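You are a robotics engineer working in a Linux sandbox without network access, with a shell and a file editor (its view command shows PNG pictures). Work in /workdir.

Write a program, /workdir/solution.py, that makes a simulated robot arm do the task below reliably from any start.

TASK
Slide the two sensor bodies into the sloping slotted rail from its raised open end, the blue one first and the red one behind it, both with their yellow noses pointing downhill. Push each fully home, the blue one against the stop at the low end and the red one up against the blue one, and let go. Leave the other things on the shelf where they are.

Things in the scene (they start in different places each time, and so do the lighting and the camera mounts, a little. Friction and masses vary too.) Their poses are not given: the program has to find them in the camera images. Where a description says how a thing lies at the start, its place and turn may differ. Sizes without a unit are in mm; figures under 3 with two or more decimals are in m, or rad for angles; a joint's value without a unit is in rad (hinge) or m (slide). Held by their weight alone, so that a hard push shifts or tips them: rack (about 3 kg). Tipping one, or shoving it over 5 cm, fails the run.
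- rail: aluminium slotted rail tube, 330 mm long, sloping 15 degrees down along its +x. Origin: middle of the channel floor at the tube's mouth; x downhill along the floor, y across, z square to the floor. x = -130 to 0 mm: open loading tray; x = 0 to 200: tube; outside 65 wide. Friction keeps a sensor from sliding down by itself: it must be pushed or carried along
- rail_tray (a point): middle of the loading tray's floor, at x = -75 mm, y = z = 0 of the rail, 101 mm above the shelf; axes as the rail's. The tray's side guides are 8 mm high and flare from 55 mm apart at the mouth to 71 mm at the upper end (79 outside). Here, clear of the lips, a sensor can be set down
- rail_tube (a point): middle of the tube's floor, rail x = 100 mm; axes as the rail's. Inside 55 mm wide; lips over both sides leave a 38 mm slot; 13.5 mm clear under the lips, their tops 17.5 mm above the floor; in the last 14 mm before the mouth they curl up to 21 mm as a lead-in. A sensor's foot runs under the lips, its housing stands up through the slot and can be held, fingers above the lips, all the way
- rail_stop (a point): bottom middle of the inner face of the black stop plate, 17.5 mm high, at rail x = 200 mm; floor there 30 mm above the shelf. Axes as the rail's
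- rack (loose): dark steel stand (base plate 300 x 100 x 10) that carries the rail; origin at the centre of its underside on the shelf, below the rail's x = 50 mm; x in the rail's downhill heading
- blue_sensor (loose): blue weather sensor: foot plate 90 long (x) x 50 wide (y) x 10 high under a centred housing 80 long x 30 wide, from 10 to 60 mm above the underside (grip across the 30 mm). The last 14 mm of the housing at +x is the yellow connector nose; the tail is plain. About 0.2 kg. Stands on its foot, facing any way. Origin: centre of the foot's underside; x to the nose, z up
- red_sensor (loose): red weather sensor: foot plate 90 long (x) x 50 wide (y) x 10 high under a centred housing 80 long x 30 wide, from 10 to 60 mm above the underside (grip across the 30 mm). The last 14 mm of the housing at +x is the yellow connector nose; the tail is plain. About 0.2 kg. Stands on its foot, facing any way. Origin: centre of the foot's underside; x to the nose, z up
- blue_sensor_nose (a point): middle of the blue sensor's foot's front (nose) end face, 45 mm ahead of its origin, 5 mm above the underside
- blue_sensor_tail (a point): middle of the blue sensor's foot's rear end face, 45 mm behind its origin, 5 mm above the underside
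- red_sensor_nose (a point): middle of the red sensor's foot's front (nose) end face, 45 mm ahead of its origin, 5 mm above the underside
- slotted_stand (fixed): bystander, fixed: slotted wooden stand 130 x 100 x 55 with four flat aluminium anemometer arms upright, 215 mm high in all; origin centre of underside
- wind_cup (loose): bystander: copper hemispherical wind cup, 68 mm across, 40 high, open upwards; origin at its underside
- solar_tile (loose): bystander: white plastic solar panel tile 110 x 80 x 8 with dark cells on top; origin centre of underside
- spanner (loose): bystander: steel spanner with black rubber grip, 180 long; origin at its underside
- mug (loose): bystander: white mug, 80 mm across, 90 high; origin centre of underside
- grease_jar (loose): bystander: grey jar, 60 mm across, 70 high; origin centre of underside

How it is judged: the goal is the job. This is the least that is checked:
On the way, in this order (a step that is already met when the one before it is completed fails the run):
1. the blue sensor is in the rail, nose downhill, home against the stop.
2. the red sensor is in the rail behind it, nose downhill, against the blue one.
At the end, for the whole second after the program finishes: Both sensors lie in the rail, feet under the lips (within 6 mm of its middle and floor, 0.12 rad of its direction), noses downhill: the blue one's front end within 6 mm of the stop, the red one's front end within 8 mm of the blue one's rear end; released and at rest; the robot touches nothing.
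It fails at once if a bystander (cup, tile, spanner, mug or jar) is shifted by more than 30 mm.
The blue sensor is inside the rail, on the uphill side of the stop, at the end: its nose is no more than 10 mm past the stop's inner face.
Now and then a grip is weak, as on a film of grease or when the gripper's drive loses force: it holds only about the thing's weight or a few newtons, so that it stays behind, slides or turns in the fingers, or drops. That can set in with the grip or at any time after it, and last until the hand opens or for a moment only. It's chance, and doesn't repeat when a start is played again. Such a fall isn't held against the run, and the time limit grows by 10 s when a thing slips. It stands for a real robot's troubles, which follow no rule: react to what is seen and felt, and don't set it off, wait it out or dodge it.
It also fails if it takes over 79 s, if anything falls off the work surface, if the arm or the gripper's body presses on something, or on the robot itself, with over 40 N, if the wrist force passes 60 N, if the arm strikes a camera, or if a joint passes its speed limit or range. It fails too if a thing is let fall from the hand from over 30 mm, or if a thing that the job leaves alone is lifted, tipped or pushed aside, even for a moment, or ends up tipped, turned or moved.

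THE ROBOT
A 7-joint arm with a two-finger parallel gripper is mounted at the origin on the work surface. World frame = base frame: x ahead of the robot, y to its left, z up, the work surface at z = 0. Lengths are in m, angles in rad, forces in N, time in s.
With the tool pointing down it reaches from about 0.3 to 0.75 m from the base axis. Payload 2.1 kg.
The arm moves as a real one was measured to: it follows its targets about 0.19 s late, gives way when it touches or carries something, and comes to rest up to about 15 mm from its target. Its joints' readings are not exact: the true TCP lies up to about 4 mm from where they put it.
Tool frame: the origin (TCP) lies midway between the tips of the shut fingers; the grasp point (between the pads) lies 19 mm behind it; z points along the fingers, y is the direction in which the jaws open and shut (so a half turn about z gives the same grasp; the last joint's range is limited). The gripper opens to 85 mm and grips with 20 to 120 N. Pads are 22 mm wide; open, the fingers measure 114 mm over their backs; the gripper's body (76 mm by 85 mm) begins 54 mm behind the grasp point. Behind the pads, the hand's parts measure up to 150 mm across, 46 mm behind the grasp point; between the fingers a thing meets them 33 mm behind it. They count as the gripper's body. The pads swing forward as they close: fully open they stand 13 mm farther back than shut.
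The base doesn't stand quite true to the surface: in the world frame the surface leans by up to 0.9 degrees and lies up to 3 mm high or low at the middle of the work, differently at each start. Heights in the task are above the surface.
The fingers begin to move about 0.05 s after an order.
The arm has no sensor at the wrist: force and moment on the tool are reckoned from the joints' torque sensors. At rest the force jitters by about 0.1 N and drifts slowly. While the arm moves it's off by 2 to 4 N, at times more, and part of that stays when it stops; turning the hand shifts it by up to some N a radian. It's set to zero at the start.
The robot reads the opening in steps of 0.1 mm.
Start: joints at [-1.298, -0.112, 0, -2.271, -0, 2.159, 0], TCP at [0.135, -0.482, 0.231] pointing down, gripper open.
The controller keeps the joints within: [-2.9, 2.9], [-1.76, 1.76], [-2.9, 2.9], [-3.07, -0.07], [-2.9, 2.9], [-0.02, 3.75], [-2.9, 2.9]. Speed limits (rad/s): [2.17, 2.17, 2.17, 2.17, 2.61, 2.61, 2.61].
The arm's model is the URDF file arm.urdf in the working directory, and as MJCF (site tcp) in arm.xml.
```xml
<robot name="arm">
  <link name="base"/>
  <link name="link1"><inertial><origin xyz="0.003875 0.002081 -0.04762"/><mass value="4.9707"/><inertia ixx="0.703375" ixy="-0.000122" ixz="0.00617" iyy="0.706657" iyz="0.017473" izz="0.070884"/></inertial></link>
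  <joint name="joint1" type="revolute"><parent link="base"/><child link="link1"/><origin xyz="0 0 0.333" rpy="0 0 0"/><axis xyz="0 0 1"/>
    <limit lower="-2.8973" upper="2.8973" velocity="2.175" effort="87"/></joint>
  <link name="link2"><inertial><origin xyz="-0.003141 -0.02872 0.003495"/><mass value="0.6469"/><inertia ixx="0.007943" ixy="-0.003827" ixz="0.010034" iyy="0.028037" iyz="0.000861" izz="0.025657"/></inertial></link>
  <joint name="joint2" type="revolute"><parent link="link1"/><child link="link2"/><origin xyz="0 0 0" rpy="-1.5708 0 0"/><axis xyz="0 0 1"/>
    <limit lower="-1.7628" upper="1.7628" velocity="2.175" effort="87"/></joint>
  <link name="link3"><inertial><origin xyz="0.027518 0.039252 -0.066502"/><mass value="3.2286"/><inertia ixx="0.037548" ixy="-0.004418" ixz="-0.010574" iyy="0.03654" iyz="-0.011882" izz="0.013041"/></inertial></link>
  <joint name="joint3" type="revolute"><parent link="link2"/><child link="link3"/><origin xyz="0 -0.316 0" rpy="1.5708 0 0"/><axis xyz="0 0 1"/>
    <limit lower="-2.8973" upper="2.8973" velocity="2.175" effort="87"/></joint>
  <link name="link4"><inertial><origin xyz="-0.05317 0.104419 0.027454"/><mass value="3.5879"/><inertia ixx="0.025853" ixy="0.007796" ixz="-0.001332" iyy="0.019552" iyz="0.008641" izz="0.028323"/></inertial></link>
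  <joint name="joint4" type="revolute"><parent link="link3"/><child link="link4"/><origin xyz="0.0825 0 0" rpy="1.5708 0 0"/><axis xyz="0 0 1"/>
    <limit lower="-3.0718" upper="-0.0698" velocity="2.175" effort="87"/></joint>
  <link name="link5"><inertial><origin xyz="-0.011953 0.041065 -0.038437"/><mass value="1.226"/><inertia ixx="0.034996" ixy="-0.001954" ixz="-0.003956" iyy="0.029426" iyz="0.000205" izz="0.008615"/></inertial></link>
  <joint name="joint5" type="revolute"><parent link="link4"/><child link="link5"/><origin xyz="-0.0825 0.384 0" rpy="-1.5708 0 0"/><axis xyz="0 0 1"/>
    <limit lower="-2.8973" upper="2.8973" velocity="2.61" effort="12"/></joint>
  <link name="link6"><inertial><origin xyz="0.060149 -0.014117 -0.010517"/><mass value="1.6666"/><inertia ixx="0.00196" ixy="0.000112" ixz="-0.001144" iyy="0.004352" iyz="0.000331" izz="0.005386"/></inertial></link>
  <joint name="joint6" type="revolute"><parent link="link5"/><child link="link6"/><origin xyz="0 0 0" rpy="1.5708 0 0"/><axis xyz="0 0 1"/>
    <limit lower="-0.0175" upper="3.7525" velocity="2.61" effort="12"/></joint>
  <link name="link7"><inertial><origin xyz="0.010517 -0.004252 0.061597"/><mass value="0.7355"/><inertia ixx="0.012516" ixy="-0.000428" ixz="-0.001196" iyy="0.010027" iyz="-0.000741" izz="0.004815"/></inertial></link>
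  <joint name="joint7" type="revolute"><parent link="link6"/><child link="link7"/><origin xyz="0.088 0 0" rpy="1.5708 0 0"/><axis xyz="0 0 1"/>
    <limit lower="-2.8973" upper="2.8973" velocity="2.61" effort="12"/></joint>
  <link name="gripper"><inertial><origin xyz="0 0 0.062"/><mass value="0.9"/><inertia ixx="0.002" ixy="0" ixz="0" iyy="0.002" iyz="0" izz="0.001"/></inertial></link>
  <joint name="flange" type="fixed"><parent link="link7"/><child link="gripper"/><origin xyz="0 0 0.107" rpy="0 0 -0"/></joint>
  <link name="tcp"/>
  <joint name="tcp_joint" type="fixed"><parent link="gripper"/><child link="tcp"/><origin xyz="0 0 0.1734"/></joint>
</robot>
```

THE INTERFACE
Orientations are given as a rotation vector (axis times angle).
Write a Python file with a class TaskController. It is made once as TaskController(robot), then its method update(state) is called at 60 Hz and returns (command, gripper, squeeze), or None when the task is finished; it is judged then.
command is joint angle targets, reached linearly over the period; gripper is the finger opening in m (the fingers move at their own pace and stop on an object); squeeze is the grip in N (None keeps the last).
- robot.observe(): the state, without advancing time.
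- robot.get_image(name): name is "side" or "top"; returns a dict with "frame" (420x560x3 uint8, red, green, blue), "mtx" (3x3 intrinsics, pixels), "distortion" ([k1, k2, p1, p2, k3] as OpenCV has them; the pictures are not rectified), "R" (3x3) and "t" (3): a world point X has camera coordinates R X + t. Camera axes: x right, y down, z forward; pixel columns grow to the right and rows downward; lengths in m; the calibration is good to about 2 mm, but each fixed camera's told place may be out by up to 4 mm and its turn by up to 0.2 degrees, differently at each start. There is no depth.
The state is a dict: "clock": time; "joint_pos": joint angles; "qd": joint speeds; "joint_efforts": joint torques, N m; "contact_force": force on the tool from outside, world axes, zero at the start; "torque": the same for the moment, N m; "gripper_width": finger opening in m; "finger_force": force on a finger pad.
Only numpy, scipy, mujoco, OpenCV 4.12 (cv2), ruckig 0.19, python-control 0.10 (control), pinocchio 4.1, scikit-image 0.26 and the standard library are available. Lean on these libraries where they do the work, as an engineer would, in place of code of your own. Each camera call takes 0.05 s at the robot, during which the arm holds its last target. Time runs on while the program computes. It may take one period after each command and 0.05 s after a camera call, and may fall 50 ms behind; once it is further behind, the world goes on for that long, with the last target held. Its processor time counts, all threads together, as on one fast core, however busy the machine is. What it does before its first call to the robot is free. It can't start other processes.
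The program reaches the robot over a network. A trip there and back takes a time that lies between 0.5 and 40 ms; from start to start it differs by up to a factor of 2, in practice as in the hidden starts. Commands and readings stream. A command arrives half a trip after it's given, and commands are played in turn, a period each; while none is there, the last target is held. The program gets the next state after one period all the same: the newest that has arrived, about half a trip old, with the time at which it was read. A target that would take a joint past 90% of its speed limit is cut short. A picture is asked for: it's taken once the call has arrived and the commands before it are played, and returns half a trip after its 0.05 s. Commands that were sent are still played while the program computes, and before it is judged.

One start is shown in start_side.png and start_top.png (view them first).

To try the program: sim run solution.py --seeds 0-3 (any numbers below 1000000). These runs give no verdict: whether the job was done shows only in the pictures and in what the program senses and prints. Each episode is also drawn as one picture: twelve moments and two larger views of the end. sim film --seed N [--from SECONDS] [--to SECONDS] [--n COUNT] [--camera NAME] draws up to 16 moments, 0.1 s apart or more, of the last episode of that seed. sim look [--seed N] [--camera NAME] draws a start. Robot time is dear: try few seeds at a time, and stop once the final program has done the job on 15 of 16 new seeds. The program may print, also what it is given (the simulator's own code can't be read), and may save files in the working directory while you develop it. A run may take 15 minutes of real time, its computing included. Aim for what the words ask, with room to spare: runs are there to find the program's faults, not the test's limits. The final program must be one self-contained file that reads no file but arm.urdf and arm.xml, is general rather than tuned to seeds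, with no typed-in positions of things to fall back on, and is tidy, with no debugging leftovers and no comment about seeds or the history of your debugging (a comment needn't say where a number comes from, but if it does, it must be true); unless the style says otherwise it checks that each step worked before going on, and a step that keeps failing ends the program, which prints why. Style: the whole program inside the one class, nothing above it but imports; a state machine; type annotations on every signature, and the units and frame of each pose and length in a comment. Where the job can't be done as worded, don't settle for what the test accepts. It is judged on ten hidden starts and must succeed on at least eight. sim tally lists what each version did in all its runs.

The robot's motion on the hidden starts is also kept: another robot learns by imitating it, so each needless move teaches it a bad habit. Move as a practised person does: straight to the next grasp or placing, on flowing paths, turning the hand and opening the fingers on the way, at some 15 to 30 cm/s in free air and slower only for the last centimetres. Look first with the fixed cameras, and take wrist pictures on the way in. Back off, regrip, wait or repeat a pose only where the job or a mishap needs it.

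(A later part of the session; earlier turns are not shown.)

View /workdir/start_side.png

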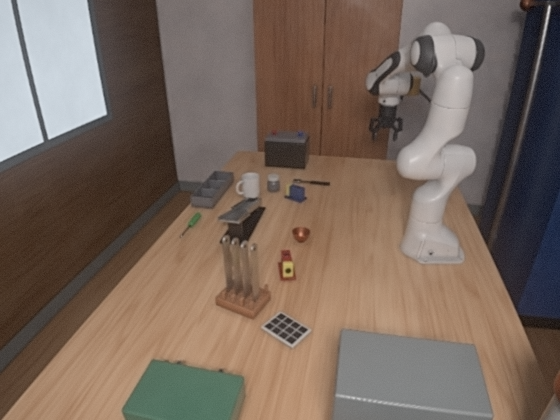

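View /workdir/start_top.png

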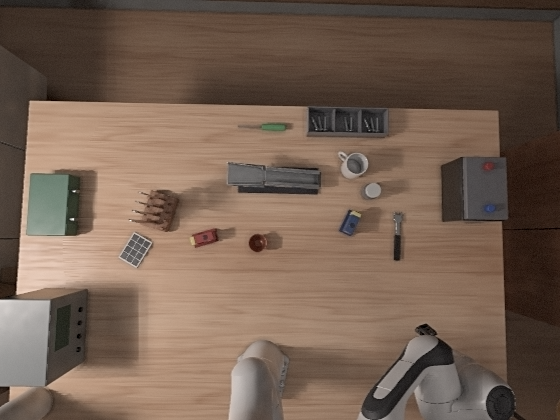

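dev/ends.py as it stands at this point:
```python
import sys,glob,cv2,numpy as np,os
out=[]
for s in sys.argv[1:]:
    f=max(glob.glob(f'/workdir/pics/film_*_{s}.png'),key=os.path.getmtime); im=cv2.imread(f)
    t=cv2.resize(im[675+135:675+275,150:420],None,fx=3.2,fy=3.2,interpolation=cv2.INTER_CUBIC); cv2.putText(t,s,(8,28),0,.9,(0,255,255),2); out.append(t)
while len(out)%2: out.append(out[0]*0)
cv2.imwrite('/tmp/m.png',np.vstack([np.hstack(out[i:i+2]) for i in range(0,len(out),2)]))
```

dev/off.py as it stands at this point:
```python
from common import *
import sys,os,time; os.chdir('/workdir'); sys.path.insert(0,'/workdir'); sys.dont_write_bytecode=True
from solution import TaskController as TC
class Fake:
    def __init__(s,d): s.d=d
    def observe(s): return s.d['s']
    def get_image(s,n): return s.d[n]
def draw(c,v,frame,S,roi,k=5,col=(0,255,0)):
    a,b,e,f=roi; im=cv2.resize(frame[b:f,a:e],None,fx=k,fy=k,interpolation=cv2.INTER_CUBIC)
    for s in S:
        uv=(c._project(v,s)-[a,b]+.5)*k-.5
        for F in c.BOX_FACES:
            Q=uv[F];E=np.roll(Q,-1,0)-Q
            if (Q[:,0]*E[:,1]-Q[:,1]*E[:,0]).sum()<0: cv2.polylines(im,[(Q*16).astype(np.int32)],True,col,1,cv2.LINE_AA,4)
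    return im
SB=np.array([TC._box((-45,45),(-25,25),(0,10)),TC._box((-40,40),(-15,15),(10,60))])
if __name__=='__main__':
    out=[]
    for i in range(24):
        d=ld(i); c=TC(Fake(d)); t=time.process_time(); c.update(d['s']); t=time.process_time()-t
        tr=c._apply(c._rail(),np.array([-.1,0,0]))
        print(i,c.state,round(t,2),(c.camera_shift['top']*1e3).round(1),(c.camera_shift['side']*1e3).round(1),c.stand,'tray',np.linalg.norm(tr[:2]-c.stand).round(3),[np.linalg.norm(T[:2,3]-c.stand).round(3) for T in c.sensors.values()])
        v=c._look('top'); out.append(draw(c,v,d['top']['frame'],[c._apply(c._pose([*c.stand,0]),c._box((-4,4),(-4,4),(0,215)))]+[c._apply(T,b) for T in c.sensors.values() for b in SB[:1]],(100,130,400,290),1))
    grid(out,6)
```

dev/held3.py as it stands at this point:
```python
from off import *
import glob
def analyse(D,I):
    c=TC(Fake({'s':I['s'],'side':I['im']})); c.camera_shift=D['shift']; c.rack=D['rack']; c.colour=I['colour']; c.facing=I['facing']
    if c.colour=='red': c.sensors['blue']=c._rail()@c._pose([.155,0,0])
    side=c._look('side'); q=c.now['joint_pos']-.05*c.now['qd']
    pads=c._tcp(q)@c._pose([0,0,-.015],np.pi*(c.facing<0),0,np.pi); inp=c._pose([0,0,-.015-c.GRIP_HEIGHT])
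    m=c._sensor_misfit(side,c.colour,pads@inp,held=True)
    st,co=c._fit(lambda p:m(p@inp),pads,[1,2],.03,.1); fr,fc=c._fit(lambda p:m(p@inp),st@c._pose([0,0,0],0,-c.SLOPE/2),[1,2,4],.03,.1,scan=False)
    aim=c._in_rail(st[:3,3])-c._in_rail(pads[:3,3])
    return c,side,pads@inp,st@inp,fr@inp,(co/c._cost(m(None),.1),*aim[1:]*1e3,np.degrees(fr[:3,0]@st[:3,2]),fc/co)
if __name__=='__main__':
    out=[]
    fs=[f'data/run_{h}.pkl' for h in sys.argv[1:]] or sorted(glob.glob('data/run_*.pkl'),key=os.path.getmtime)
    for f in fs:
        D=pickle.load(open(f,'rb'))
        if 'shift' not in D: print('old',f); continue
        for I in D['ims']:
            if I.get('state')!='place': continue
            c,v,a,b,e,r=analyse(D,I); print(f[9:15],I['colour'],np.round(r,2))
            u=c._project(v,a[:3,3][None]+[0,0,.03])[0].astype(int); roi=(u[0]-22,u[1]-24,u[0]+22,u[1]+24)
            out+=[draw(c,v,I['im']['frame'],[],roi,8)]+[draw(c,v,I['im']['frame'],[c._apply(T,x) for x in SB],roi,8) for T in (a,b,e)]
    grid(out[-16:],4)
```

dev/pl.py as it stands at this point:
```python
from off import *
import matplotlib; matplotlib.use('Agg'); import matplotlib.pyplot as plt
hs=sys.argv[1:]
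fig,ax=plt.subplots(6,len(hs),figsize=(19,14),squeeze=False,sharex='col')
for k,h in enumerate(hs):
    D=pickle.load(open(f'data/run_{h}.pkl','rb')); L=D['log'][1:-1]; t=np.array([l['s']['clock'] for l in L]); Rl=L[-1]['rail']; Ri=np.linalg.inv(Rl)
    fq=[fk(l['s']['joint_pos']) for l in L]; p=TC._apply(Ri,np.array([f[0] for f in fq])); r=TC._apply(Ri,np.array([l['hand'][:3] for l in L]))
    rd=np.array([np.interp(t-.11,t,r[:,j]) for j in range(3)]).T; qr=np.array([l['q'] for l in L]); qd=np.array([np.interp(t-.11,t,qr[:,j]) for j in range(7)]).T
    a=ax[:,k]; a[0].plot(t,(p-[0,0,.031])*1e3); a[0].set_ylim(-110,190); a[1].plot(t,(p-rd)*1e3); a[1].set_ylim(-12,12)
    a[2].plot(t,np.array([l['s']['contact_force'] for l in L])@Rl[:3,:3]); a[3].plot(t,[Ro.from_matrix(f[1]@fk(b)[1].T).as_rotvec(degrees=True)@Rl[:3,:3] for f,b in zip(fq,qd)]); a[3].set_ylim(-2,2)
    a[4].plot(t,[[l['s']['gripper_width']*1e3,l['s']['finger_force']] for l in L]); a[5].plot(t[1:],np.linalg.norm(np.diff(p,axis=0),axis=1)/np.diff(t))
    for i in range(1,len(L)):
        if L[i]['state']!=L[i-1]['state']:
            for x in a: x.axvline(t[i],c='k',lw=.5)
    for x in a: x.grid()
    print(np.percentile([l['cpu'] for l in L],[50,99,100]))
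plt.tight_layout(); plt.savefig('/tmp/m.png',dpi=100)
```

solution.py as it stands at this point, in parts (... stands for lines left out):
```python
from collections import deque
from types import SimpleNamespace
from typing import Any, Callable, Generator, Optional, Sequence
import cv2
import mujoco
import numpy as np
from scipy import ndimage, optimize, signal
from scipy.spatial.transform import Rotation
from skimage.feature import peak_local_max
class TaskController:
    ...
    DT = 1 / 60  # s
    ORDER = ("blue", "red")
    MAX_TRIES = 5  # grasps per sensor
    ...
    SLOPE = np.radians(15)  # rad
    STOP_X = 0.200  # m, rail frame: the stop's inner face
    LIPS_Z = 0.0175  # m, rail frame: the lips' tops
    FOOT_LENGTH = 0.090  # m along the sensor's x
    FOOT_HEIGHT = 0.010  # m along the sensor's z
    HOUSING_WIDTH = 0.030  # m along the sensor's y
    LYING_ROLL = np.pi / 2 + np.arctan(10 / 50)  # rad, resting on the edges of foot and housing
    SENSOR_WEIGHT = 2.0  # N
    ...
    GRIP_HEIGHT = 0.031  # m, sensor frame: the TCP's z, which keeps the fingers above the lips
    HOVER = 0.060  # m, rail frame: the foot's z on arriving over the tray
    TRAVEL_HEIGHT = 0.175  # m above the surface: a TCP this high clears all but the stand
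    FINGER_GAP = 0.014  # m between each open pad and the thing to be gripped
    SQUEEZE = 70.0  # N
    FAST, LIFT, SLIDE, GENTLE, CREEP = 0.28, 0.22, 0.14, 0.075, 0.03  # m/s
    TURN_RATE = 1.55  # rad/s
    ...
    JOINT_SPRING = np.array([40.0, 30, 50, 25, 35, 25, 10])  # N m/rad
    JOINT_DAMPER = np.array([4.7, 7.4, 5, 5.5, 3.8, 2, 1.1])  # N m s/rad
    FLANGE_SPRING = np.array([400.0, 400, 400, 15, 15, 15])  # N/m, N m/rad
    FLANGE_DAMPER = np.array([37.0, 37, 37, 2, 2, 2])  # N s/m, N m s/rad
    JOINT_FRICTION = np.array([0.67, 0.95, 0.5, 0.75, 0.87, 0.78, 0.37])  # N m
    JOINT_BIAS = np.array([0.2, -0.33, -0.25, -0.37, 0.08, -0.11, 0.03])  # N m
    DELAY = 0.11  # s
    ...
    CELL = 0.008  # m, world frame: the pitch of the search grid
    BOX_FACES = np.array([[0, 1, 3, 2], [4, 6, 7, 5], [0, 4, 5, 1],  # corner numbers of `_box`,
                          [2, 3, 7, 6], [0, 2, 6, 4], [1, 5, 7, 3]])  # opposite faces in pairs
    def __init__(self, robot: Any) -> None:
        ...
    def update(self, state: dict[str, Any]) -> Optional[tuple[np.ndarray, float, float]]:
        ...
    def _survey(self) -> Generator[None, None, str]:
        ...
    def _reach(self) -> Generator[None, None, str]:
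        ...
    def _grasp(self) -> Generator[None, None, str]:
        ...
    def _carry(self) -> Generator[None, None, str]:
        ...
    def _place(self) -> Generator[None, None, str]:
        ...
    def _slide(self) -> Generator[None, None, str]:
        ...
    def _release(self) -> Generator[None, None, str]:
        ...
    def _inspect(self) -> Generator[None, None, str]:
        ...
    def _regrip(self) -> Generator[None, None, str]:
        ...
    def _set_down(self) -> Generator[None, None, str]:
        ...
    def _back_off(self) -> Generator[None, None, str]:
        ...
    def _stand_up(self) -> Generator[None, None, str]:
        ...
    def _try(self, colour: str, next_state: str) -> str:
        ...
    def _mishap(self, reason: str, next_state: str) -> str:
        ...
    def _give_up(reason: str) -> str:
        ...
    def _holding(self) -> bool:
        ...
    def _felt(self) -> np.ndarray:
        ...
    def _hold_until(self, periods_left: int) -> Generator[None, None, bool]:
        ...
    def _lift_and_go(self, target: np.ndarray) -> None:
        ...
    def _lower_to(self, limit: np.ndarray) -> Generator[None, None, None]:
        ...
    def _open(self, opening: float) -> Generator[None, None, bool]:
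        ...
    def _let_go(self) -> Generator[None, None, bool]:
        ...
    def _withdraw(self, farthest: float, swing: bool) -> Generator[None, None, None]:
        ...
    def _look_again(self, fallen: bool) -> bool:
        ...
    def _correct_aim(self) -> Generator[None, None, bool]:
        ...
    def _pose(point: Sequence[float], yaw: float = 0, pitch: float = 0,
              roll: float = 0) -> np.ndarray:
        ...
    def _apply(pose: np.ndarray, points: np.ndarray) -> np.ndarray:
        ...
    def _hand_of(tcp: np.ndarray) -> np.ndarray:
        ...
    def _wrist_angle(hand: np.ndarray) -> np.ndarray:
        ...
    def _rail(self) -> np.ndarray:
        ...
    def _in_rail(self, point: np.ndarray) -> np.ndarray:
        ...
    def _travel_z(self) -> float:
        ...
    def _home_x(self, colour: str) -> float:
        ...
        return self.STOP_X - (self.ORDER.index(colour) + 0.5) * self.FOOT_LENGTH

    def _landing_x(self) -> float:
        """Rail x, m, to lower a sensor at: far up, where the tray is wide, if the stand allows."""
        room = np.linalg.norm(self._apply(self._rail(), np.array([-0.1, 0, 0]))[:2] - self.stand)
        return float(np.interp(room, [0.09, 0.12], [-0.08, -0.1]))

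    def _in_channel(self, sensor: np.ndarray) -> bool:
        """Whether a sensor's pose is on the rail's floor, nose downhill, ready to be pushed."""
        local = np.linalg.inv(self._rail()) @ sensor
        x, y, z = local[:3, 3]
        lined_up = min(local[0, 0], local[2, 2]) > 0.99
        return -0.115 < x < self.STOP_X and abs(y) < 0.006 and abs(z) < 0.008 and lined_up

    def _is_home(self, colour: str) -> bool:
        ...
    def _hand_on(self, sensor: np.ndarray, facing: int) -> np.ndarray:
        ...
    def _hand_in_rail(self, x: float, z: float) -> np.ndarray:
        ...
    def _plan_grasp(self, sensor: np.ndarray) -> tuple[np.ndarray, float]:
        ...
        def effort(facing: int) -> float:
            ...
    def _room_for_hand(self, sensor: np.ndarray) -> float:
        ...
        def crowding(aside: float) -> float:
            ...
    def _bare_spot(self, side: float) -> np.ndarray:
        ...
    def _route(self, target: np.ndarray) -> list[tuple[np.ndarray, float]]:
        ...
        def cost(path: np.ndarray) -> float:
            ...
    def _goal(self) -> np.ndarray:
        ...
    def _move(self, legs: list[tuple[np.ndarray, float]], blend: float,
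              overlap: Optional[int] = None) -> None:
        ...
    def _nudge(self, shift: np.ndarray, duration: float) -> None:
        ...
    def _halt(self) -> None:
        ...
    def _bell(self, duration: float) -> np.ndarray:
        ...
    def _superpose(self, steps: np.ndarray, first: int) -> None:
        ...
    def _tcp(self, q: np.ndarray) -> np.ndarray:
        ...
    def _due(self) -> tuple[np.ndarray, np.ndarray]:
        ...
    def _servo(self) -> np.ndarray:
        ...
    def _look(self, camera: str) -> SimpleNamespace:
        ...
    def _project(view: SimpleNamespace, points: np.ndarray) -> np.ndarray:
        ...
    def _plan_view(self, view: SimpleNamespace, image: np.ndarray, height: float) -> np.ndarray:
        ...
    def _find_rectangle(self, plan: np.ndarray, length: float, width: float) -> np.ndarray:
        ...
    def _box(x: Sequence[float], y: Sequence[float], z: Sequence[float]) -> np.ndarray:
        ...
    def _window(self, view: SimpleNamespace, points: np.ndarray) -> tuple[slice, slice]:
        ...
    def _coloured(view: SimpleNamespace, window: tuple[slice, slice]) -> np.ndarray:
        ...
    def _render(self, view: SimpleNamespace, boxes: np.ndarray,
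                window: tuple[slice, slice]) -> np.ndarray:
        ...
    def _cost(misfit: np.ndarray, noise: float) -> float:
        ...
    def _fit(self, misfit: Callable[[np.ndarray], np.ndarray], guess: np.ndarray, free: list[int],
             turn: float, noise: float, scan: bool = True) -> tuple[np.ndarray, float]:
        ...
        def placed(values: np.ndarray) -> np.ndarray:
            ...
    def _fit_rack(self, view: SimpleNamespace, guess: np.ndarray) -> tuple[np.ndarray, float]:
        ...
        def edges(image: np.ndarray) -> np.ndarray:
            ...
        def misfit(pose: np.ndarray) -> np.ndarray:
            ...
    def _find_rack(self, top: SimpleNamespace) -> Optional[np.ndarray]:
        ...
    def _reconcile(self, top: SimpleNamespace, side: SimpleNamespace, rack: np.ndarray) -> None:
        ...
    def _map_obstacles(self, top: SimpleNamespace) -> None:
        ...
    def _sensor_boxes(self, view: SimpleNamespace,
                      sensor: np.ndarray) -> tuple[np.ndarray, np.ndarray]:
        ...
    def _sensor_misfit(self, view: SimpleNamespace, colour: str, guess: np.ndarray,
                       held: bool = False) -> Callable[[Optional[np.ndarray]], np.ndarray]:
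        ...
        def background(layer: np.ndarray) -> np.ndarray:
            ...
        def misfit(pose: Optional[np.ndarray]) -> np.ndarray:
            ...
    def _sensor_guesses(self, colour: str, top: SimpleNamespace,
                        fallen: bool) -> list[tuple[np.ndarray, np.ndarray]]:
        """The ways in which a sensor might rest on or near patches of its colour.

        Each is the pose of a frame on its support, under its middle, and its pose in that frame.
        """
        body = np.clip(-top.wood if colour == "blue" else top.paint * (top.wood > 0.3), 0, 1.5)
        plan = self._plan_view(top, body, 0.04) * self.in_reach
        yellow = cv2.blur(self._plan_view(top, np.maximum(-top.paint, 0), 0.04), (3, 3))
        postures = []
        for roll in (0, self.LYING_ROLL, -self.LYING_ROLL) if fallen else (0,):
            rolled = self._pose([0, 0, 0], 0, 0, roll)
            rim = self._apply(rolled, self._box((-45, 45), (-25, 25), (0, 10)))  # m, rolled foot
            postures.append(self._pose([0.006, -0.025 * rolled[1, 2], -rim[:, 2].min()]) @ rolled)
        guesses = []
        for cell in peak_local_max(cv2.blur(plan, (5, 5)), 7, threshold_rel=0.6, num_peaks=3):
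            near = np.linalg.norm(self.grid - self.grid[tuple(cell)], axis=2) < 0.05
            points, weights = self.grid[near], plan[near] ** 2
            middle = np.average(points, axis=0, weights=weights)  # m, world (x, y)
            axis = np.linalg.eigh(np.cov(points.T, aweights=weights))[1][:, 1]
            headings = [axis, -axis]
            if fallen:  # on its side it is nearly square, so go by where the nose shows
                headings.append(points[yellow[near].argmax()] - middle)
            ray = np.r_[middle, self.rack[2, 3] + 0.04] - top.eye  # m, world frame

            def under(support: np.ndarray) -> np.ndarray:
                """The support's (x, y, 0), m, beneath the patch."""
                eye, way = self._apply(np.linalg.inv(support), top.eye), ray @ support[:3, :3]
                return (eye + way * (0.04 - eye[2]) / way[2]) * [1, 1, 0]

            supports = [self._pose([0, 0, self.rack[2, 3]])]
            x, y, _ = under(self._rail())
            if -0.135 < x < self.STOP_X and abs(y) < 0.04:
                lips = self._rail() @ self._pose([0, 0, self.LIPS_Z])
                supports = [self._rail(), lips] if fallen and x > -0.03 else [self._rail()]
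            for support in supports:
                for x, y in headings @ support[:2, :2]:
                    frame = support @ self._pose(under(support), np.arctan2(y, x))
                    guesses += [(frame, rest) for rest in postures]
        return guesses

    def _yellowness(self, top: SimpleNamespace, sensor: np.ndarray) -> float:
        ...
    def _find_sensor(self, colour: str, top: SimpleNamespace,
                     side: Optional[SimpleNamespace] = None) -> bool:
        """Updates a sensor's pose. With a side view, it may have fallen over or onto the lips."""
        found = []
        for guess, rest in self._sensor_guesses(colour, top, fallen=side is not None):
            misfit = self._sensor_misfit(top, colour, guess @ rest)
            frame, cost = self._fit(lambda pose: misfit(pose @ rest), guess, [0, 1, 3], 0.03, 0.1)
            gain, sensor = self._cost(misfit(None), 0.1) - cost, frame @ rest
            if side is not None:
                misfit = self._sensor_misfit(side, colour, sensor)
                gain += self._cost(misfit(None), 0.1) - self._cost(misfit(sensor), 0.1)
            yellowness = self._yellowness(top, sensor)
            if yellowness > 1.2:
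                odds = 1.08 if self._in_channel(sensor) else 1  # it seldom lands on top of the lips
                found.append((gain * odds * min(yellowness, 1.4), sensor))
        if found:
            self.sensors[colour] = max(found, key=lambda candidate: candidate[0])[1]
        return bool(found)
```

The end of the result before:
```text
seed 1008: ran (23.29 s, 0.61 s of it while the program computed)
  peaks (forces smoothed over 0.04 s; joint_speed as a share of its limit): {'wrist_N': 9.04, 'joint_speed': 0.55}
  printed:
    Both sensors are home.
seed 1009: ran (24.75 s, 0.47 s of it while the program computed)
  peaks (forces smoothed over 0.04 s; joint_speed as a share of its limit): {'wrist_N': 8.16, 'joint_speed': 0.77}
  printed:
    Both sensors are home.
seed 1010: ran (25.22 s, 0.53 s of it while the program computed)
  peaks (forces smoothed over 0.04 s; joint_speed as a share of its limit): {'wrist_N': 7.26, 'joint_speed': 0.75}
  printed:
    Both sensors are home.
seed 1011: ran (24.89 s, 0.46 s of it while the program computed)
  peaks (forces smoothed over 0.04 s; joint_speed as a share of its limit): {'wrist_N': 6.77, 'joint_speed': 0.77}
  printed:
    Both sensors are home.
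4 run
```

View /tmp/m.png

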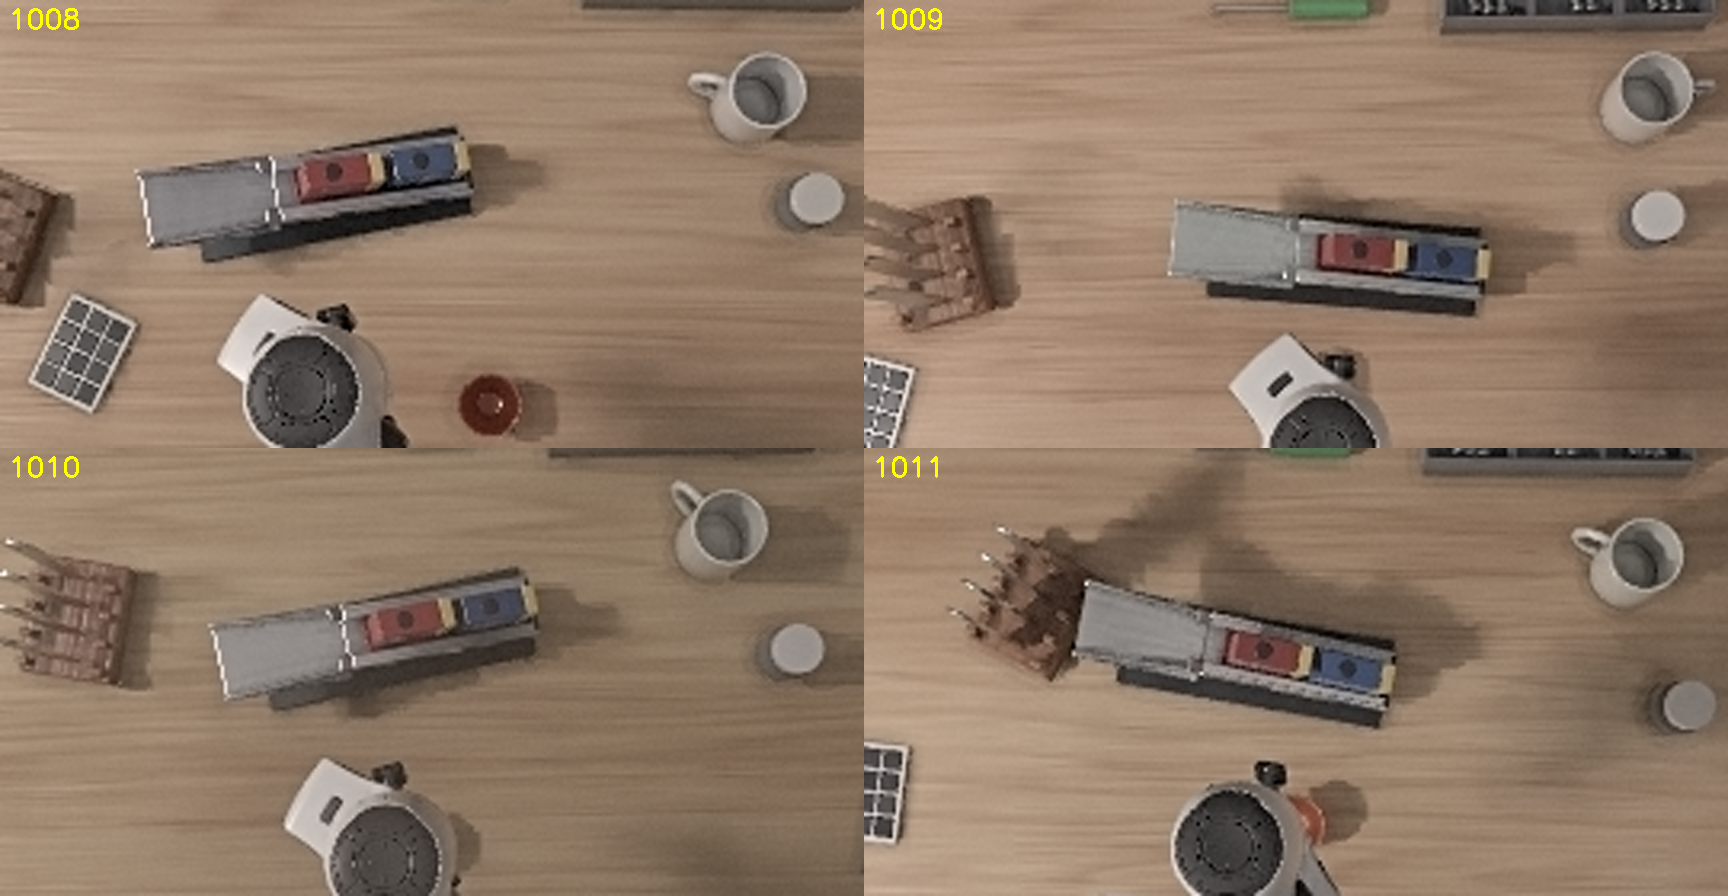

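```bash
cd /workdir && sim run solution.py --seeds 1012-1015 | grep -v drawn; python dev/ends.py 1012 1013 1014 1015
```

View /tmp/m.png

```text
seed 1012: ran (23.96 s, 0.51 s of it while the program computed)
  peaks (forces smoothed over 0.04 s; joint_speed as a share of its limit): {'wrist_N': 9.68, 'joint_speed': 0.61}
  printed:
    Both sensors are home.
seed 1013: ran (24.91 s, 0.49 s of it while the program computed)
  peaks (forces smoothed over 0.04 s; joint_speed as a share of its limit): {'wrist_N': 6.77, 'joint_speed': 0.76}
  printed:
    Both sensors are home.
seed 1014: ran (27.33 s, 1.27 s of it while the program computed)
  peaks (forces smoothed over 0.04 s; joint_speed as a share of its limit): {'wrist_N': 8.71, 'joint_speed': 0.76}
  printed:
    Giving up: a sensor cannot be found standing or lying within reach.
seed 1015: ran (22.45 s, 0.55 s of it while the program computed)
  peaks (forces smoothed over 0.04 s; joint_speed as a share of its limit): {'wrist_N': 9.04, 'joint_speed': 0.47}
  printed:
    Both sensors are home.
4 run
```

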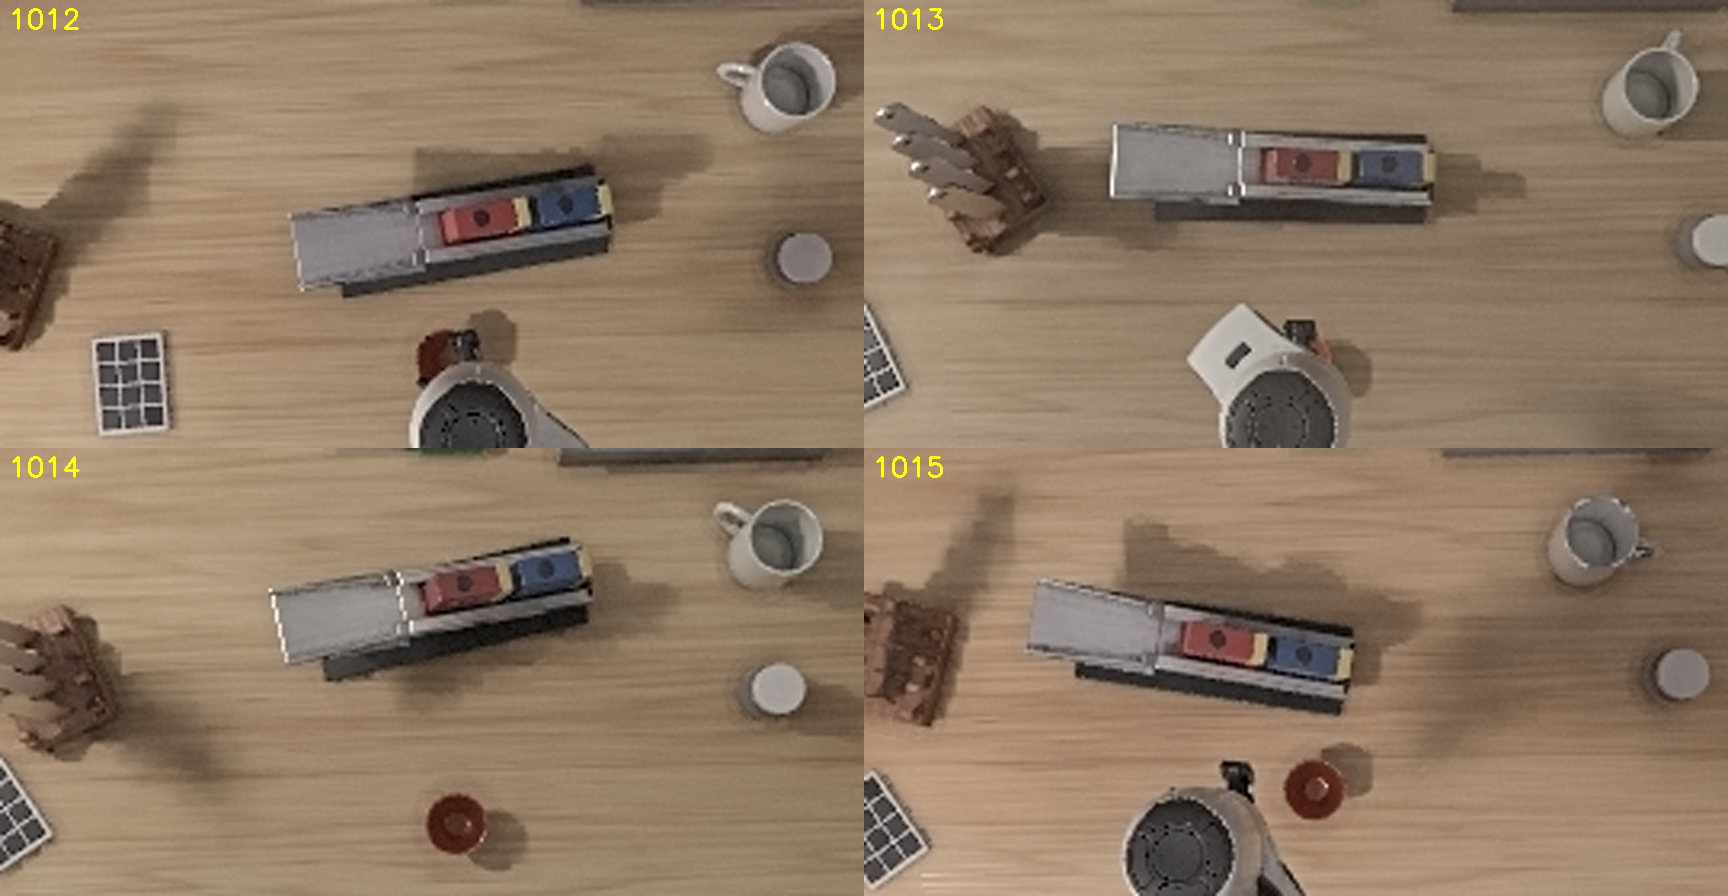

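```bash
cd /workdir && sim run dev/wrap.py --seeds 1014 | grep -v drawn; cd dev; cat > yel.py <<'EOF'
from off import *
import glob
for f in sorted(glob.glob('data/run_*.pkl'),key=os.path.getmtime):
    D=pickle.load(open(f,'rb')); T=[I for I in D['ims'] if I.get('name')=='top']
    if 'shift' not in D or len(T)<2: continue
    c=TC(Fake({'s':T[-1]['s'],'top':T[-1]['im']})); c.camera_shift=D['shift']; top=c._look('top'); c.rack=c._fit_rack(top,D['rack'])[0]
    c.sensors={n:c._rail()@c._pose([c._home_x(n),0,0]) for n in c.ORDER}; row=[]
    for n in c.ORDER:
        H=[]
        for g,rest in c._sensor_guesses(n,top,False):
            m=c._sensor_misfit(top,n,g@rest); fr,co=c._fit(lambda p:m(p@rest),g,[0,1,3],.03,.1); S=fr@rest
            H.append((c._in_channel(S),round(c._cost(m(None),.1)-co),round(c._yellowness(top,S),2)))
        row.append([tuple(map(float,h)) for h in sorted(H,reverse=True)])
    print(f[9:15],*row)
EOF
OMP_NUM_THREADS=1 python yel.py
```

```text
seed 1014: ran (27.09 s, 1.18 s of it while the program computed)
  peaks (forces smoothed over 0.04 s; joint_speed as a share of its limit): {'wrist_N': 8.66, 'joint_speed': 0.76}
  printed:
    Giving up: a sensor cannot be found standing or lying within reach.
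    5d042d survey@0.0 reach@0.7 grasp@4.8 carry@5.2 place@6.9 aim[-2.7 -9.1] slide@7.8 release@11.1 reach@11.4 grasp@14.0 carry@14.3 place@17.6 aim[-3.5 -1.2] slide@18.6 release@21.1 inspect@21.4 failed@25.1
    blue [ 0.5 -1.5  0.1] red [ 0.5 -1.4  0.1] 
1 run
4660eb [(1.0, 74.0, 2.12), (0.0, 59.0, 1.9)] [(1.0, 183.0, 2.06), (0.0, 156.0, -0.2), (0.0, 81.0, 0.67), (0.0, 81.0, 0.5)]
cc1451 [(1.0, 80.0, 2.02), (0.0, 62.0, 1.84)] [(1.0, 168.0, 2.08), (0.0, 147.0, -0.09)]
ee5061 [(1.0, 62.0, 1.42), (0.0, 57.0, 0.99)] [(1.0, 206.0, 1.25), (0.0, 170.0, -0.58)]
69b2a8 [(1.0, 43.0, 1.53), (0.0, 37.0, 1.29)] [(1.0, 215.0, 1.48), (0.0, 184.0, -0.46)]
aa620d [(1.0, 59.0, 1.69), (0.0, 48.0, 1.45)] [(1.0, 227.0, 1.64), (0.0, 191.0, -0.42)]
dbedc3 [(1.0, 41.0, 1.8), (0.0, 29.0, 1.75)] [(1.0, 146.0, 1.88), (0.0, 125.0, -0.09)]
17490b [(1.0, 61.0, 1.72), (0.0, 51.0, 1.49)] [(1.0, 246.0, 1.61), (0.0, 220.0, -0.43)]
456808 [(1.0, 55.0, 1.87), (0.0, 40.0, 1.86)] [(1.0, 183.0, 1.87), (0.0, 152.0, -0.04)]
99d673 [(1.0, 63.0, 1.66), (0.0, 55.0, 1.29)] [(1.0, 163.0, 1.49), (0.0, 133.0, -0.25)]
7a3e4d [(1.0, 51.0, 1.45), (0.0, 46.0, 1.14)] [(1.0, 183.0, 1.42), (0.0, 149.0, -0.4)]
d6f1e4 [(1.0, 25.0, 1.56), (0.0, 14.0, 1.88)] [(1.0, 174.0, 1.97), (0.0, 140.0, -0.29)]
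0b137b [(1.0, 53.0, 1.68), (0.0, 42.0, 1.48)] [(1.0, 164.0, 1.62), (0.0, 136.0, -0.33)]
9bb0b3 [(1.0, 52.0, 1.72), (0.0, 41.0, 1.48)] [(1.0, 193.0, 1.71), (0.0, 165.0, -0.31)]
01f2fa [(1.0, 41.0, 1.67), (0.0, 32.0, 1.53)] [(1.0, 155.0, 1.61), (0.0, 138.0, -0.11)]
bca854 [(1.0, 58.0, 1.61), (0.0, 52.0, 1.38)] [(1.0, 184.0, 1.56), (0.0, 163.0, -0.27)]
1c1e9d [(1.0, 54.0, 1.97), (0.0, 37.0, 1.97)] [(1.0, 157.0, 2.01), (0.0, 133.0, -0.1), (0.0, 79.0, 0.66), (0.0, 76.0, 0.9)]
43f9c9 [(1.0, 56.0, 2.31), (0.0, 38.0, 2.23)] [(1.0, 253.0, 2.2), (0.0, 217.0, -0.23), (0.0, 132.0, 0.55), (0.0, 128.0, 0.76)]
481d4c [(1.0, 67.0, 1.91), (0.0, 55.0, 1.55)] [(1.0, 251.0, 1.81), (0.0, 230.0, -0.34), (0.0, 183.0, 0.51), (0.0, 180.0, 0.9)]
4605dd [(1.0, 30.0, 1.69), (0.0, 24.0, 1.41)] [(1.0, 195.0, 1.61), (0.0, 159.0, -0.52), (0.0, 112.0, 0.49), (0.0, 107.0, 0.83)]
5d042d [(1.0, 47.0, 1.27), (0.0, 44.0, 0.59)] [(1.0, 194.0, 1.06), (0.0, 155.0, -0.69), (0.0, 133.0, 0.52), (0.0, 128.0, 0.81)]
```

```bash
cd /workdir && cp solution.py dev/v_val2.py && python - <<'EOF'
s=open('solution.py').read()
def rep(a,b):
    global s
    assert s.count(a)==1,(s.count(a),a)
    s=s.replace(a,b)
rep('''            if yellowness > 1.2:
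''','''            on_metal = self._over_rail(self._in_rail(sensor[:3, 3]))  # which pales the blurred nose
            if yellowness > (0.6 if on_metal else 1.1):
''')
rep('''            x, y, _ = under(self._rail())
            if -0.135 < x < self.STOP_X and abs(y) < 0.04:
                lips = self._rail() @ self._pose([0, 0, self.LIPS_Z])
                supports = [self._rail(), lips] if fallen and x > -0.03 else [self._rail()]
''','''            spot = under(self._rail())
            if self._over_rail(spot):
                lips = self._rail() @ self._pose([0, 0, self.LIPS_Z])
                supports = [self._rail(), lips] if fallen and spot[0] > -0.03 else [self._rail()]
''')
rep('''    def _in_channel(self''','''    def _over_rail(self, point: np.ndarray) -> bool:
        """Whether a point in the rail frame, m, lies over the tray or the tube."""
        return -0.135 < point[0] < self.STOP_X and abs(point[1]) < 0.04

    def _in_channel(self''')
open('solution.py','w').write(s)
EOF
awk 'length>100{print FILENAME":"FNR": "length}' solution.py; cd dev; OMP_NUM_THREADS=1 python cmp.py; OMP_NUM_THREADS=1 python held3.py 5d042d; cp /tmp/m.png /tmp/h.png; OMP_NUM_THREADS=1 python pl.py 5d042d
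```

View /tmp/h.png

View /tmp/m.png

```text
mean [0. 0. 0. 0. 0. 0.] sd [0. 0. 0. 0. 0. 0.] max [0. 0. 0. 0. 0. 0.] [149.  17. 167. 100. 134. 131.]
4660eb [-1.2  2.7 -1.7  1.9] [-1.2  2.7 -1.7  1.9]
cc1451 [ 0.7 -0.6 -0.7 -1.2] [ 0.7 -0.6 -0.7 -1.2]
ee5061 [-2.2  0.6 -2.4  2.2] [-2.2  0.6 -2.4  2.2]
69b2a8 [-0.7  0.9 -1.1  1.5] [-0.7  0.9 -1.1  1.5]
aa620d [-0.3  1.5 -1.  -1.4] [-0.3  1.5 -1.  -1.4]
dbedc3 [-0.2  1.6 -1.   1.4] [-0.2  1.6 -1.   1.4]
17490b [-1.8  1.  -2.4  0.9] [-1.8  1.  -2.4  0.9]
456808 [-1.8  2.2 -2.7  0.9] [-1.8  2.2 -2.7  0.9]
99d673 [-0.5  2.5 -0.4  1.8] [-0.5  2.5 -0.4  1.8]
7a3e4d [-1.9  3.4 -2.   1.9] [-1.9  3.4 -2.   1.9]
d6f1e4 [-1.2  1.5 -1.2 -0.3] [-1.2  1.5 -1.2 -0.3]
0b137b [-2.1  0.9 -2.6  0.9] [-2.1  0.9 -2.6  0.9]
9bb0b3 [-1.3  2.9 -1.4 -1. ] [-1.3  2.9 -1.4 -1. ]
01f2fa [-0.2 -0.4 -1.1  0.2] [-0.2 -0.4 -1.1  0.2]
bca854 [-0.3  0.2 -1.   1.8] [-0.3  0.2 -1.   1.8]
1c1e9d [-0.8  0.9 -1.3  2.3] [-0.8  0.9 -1.3  2.3]
43f9c9 [ 0.2  0.4 -0.7  2.2] [ 0.2  0.4 -0.7  2.2]
481d4c [-1.3  1.  -2.4 -0.4] [-1.3  1.  -2.4 -0.4]
4605dd [-3.8  2.1 -3.6  1. ] [-3.8  2.1 -3.6  1. ]
5d042d [-0.7  3.9  0.   0. ] [-0.9  3.9 -1.7  1.3]
5d042d blue [ 0.05 -2.74 -9.15  3.07  0.91]
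5d042d red [ 0.09 -3.46 -1.16  0.45  1.  ]
[0.     0.0016 0.1542]
```

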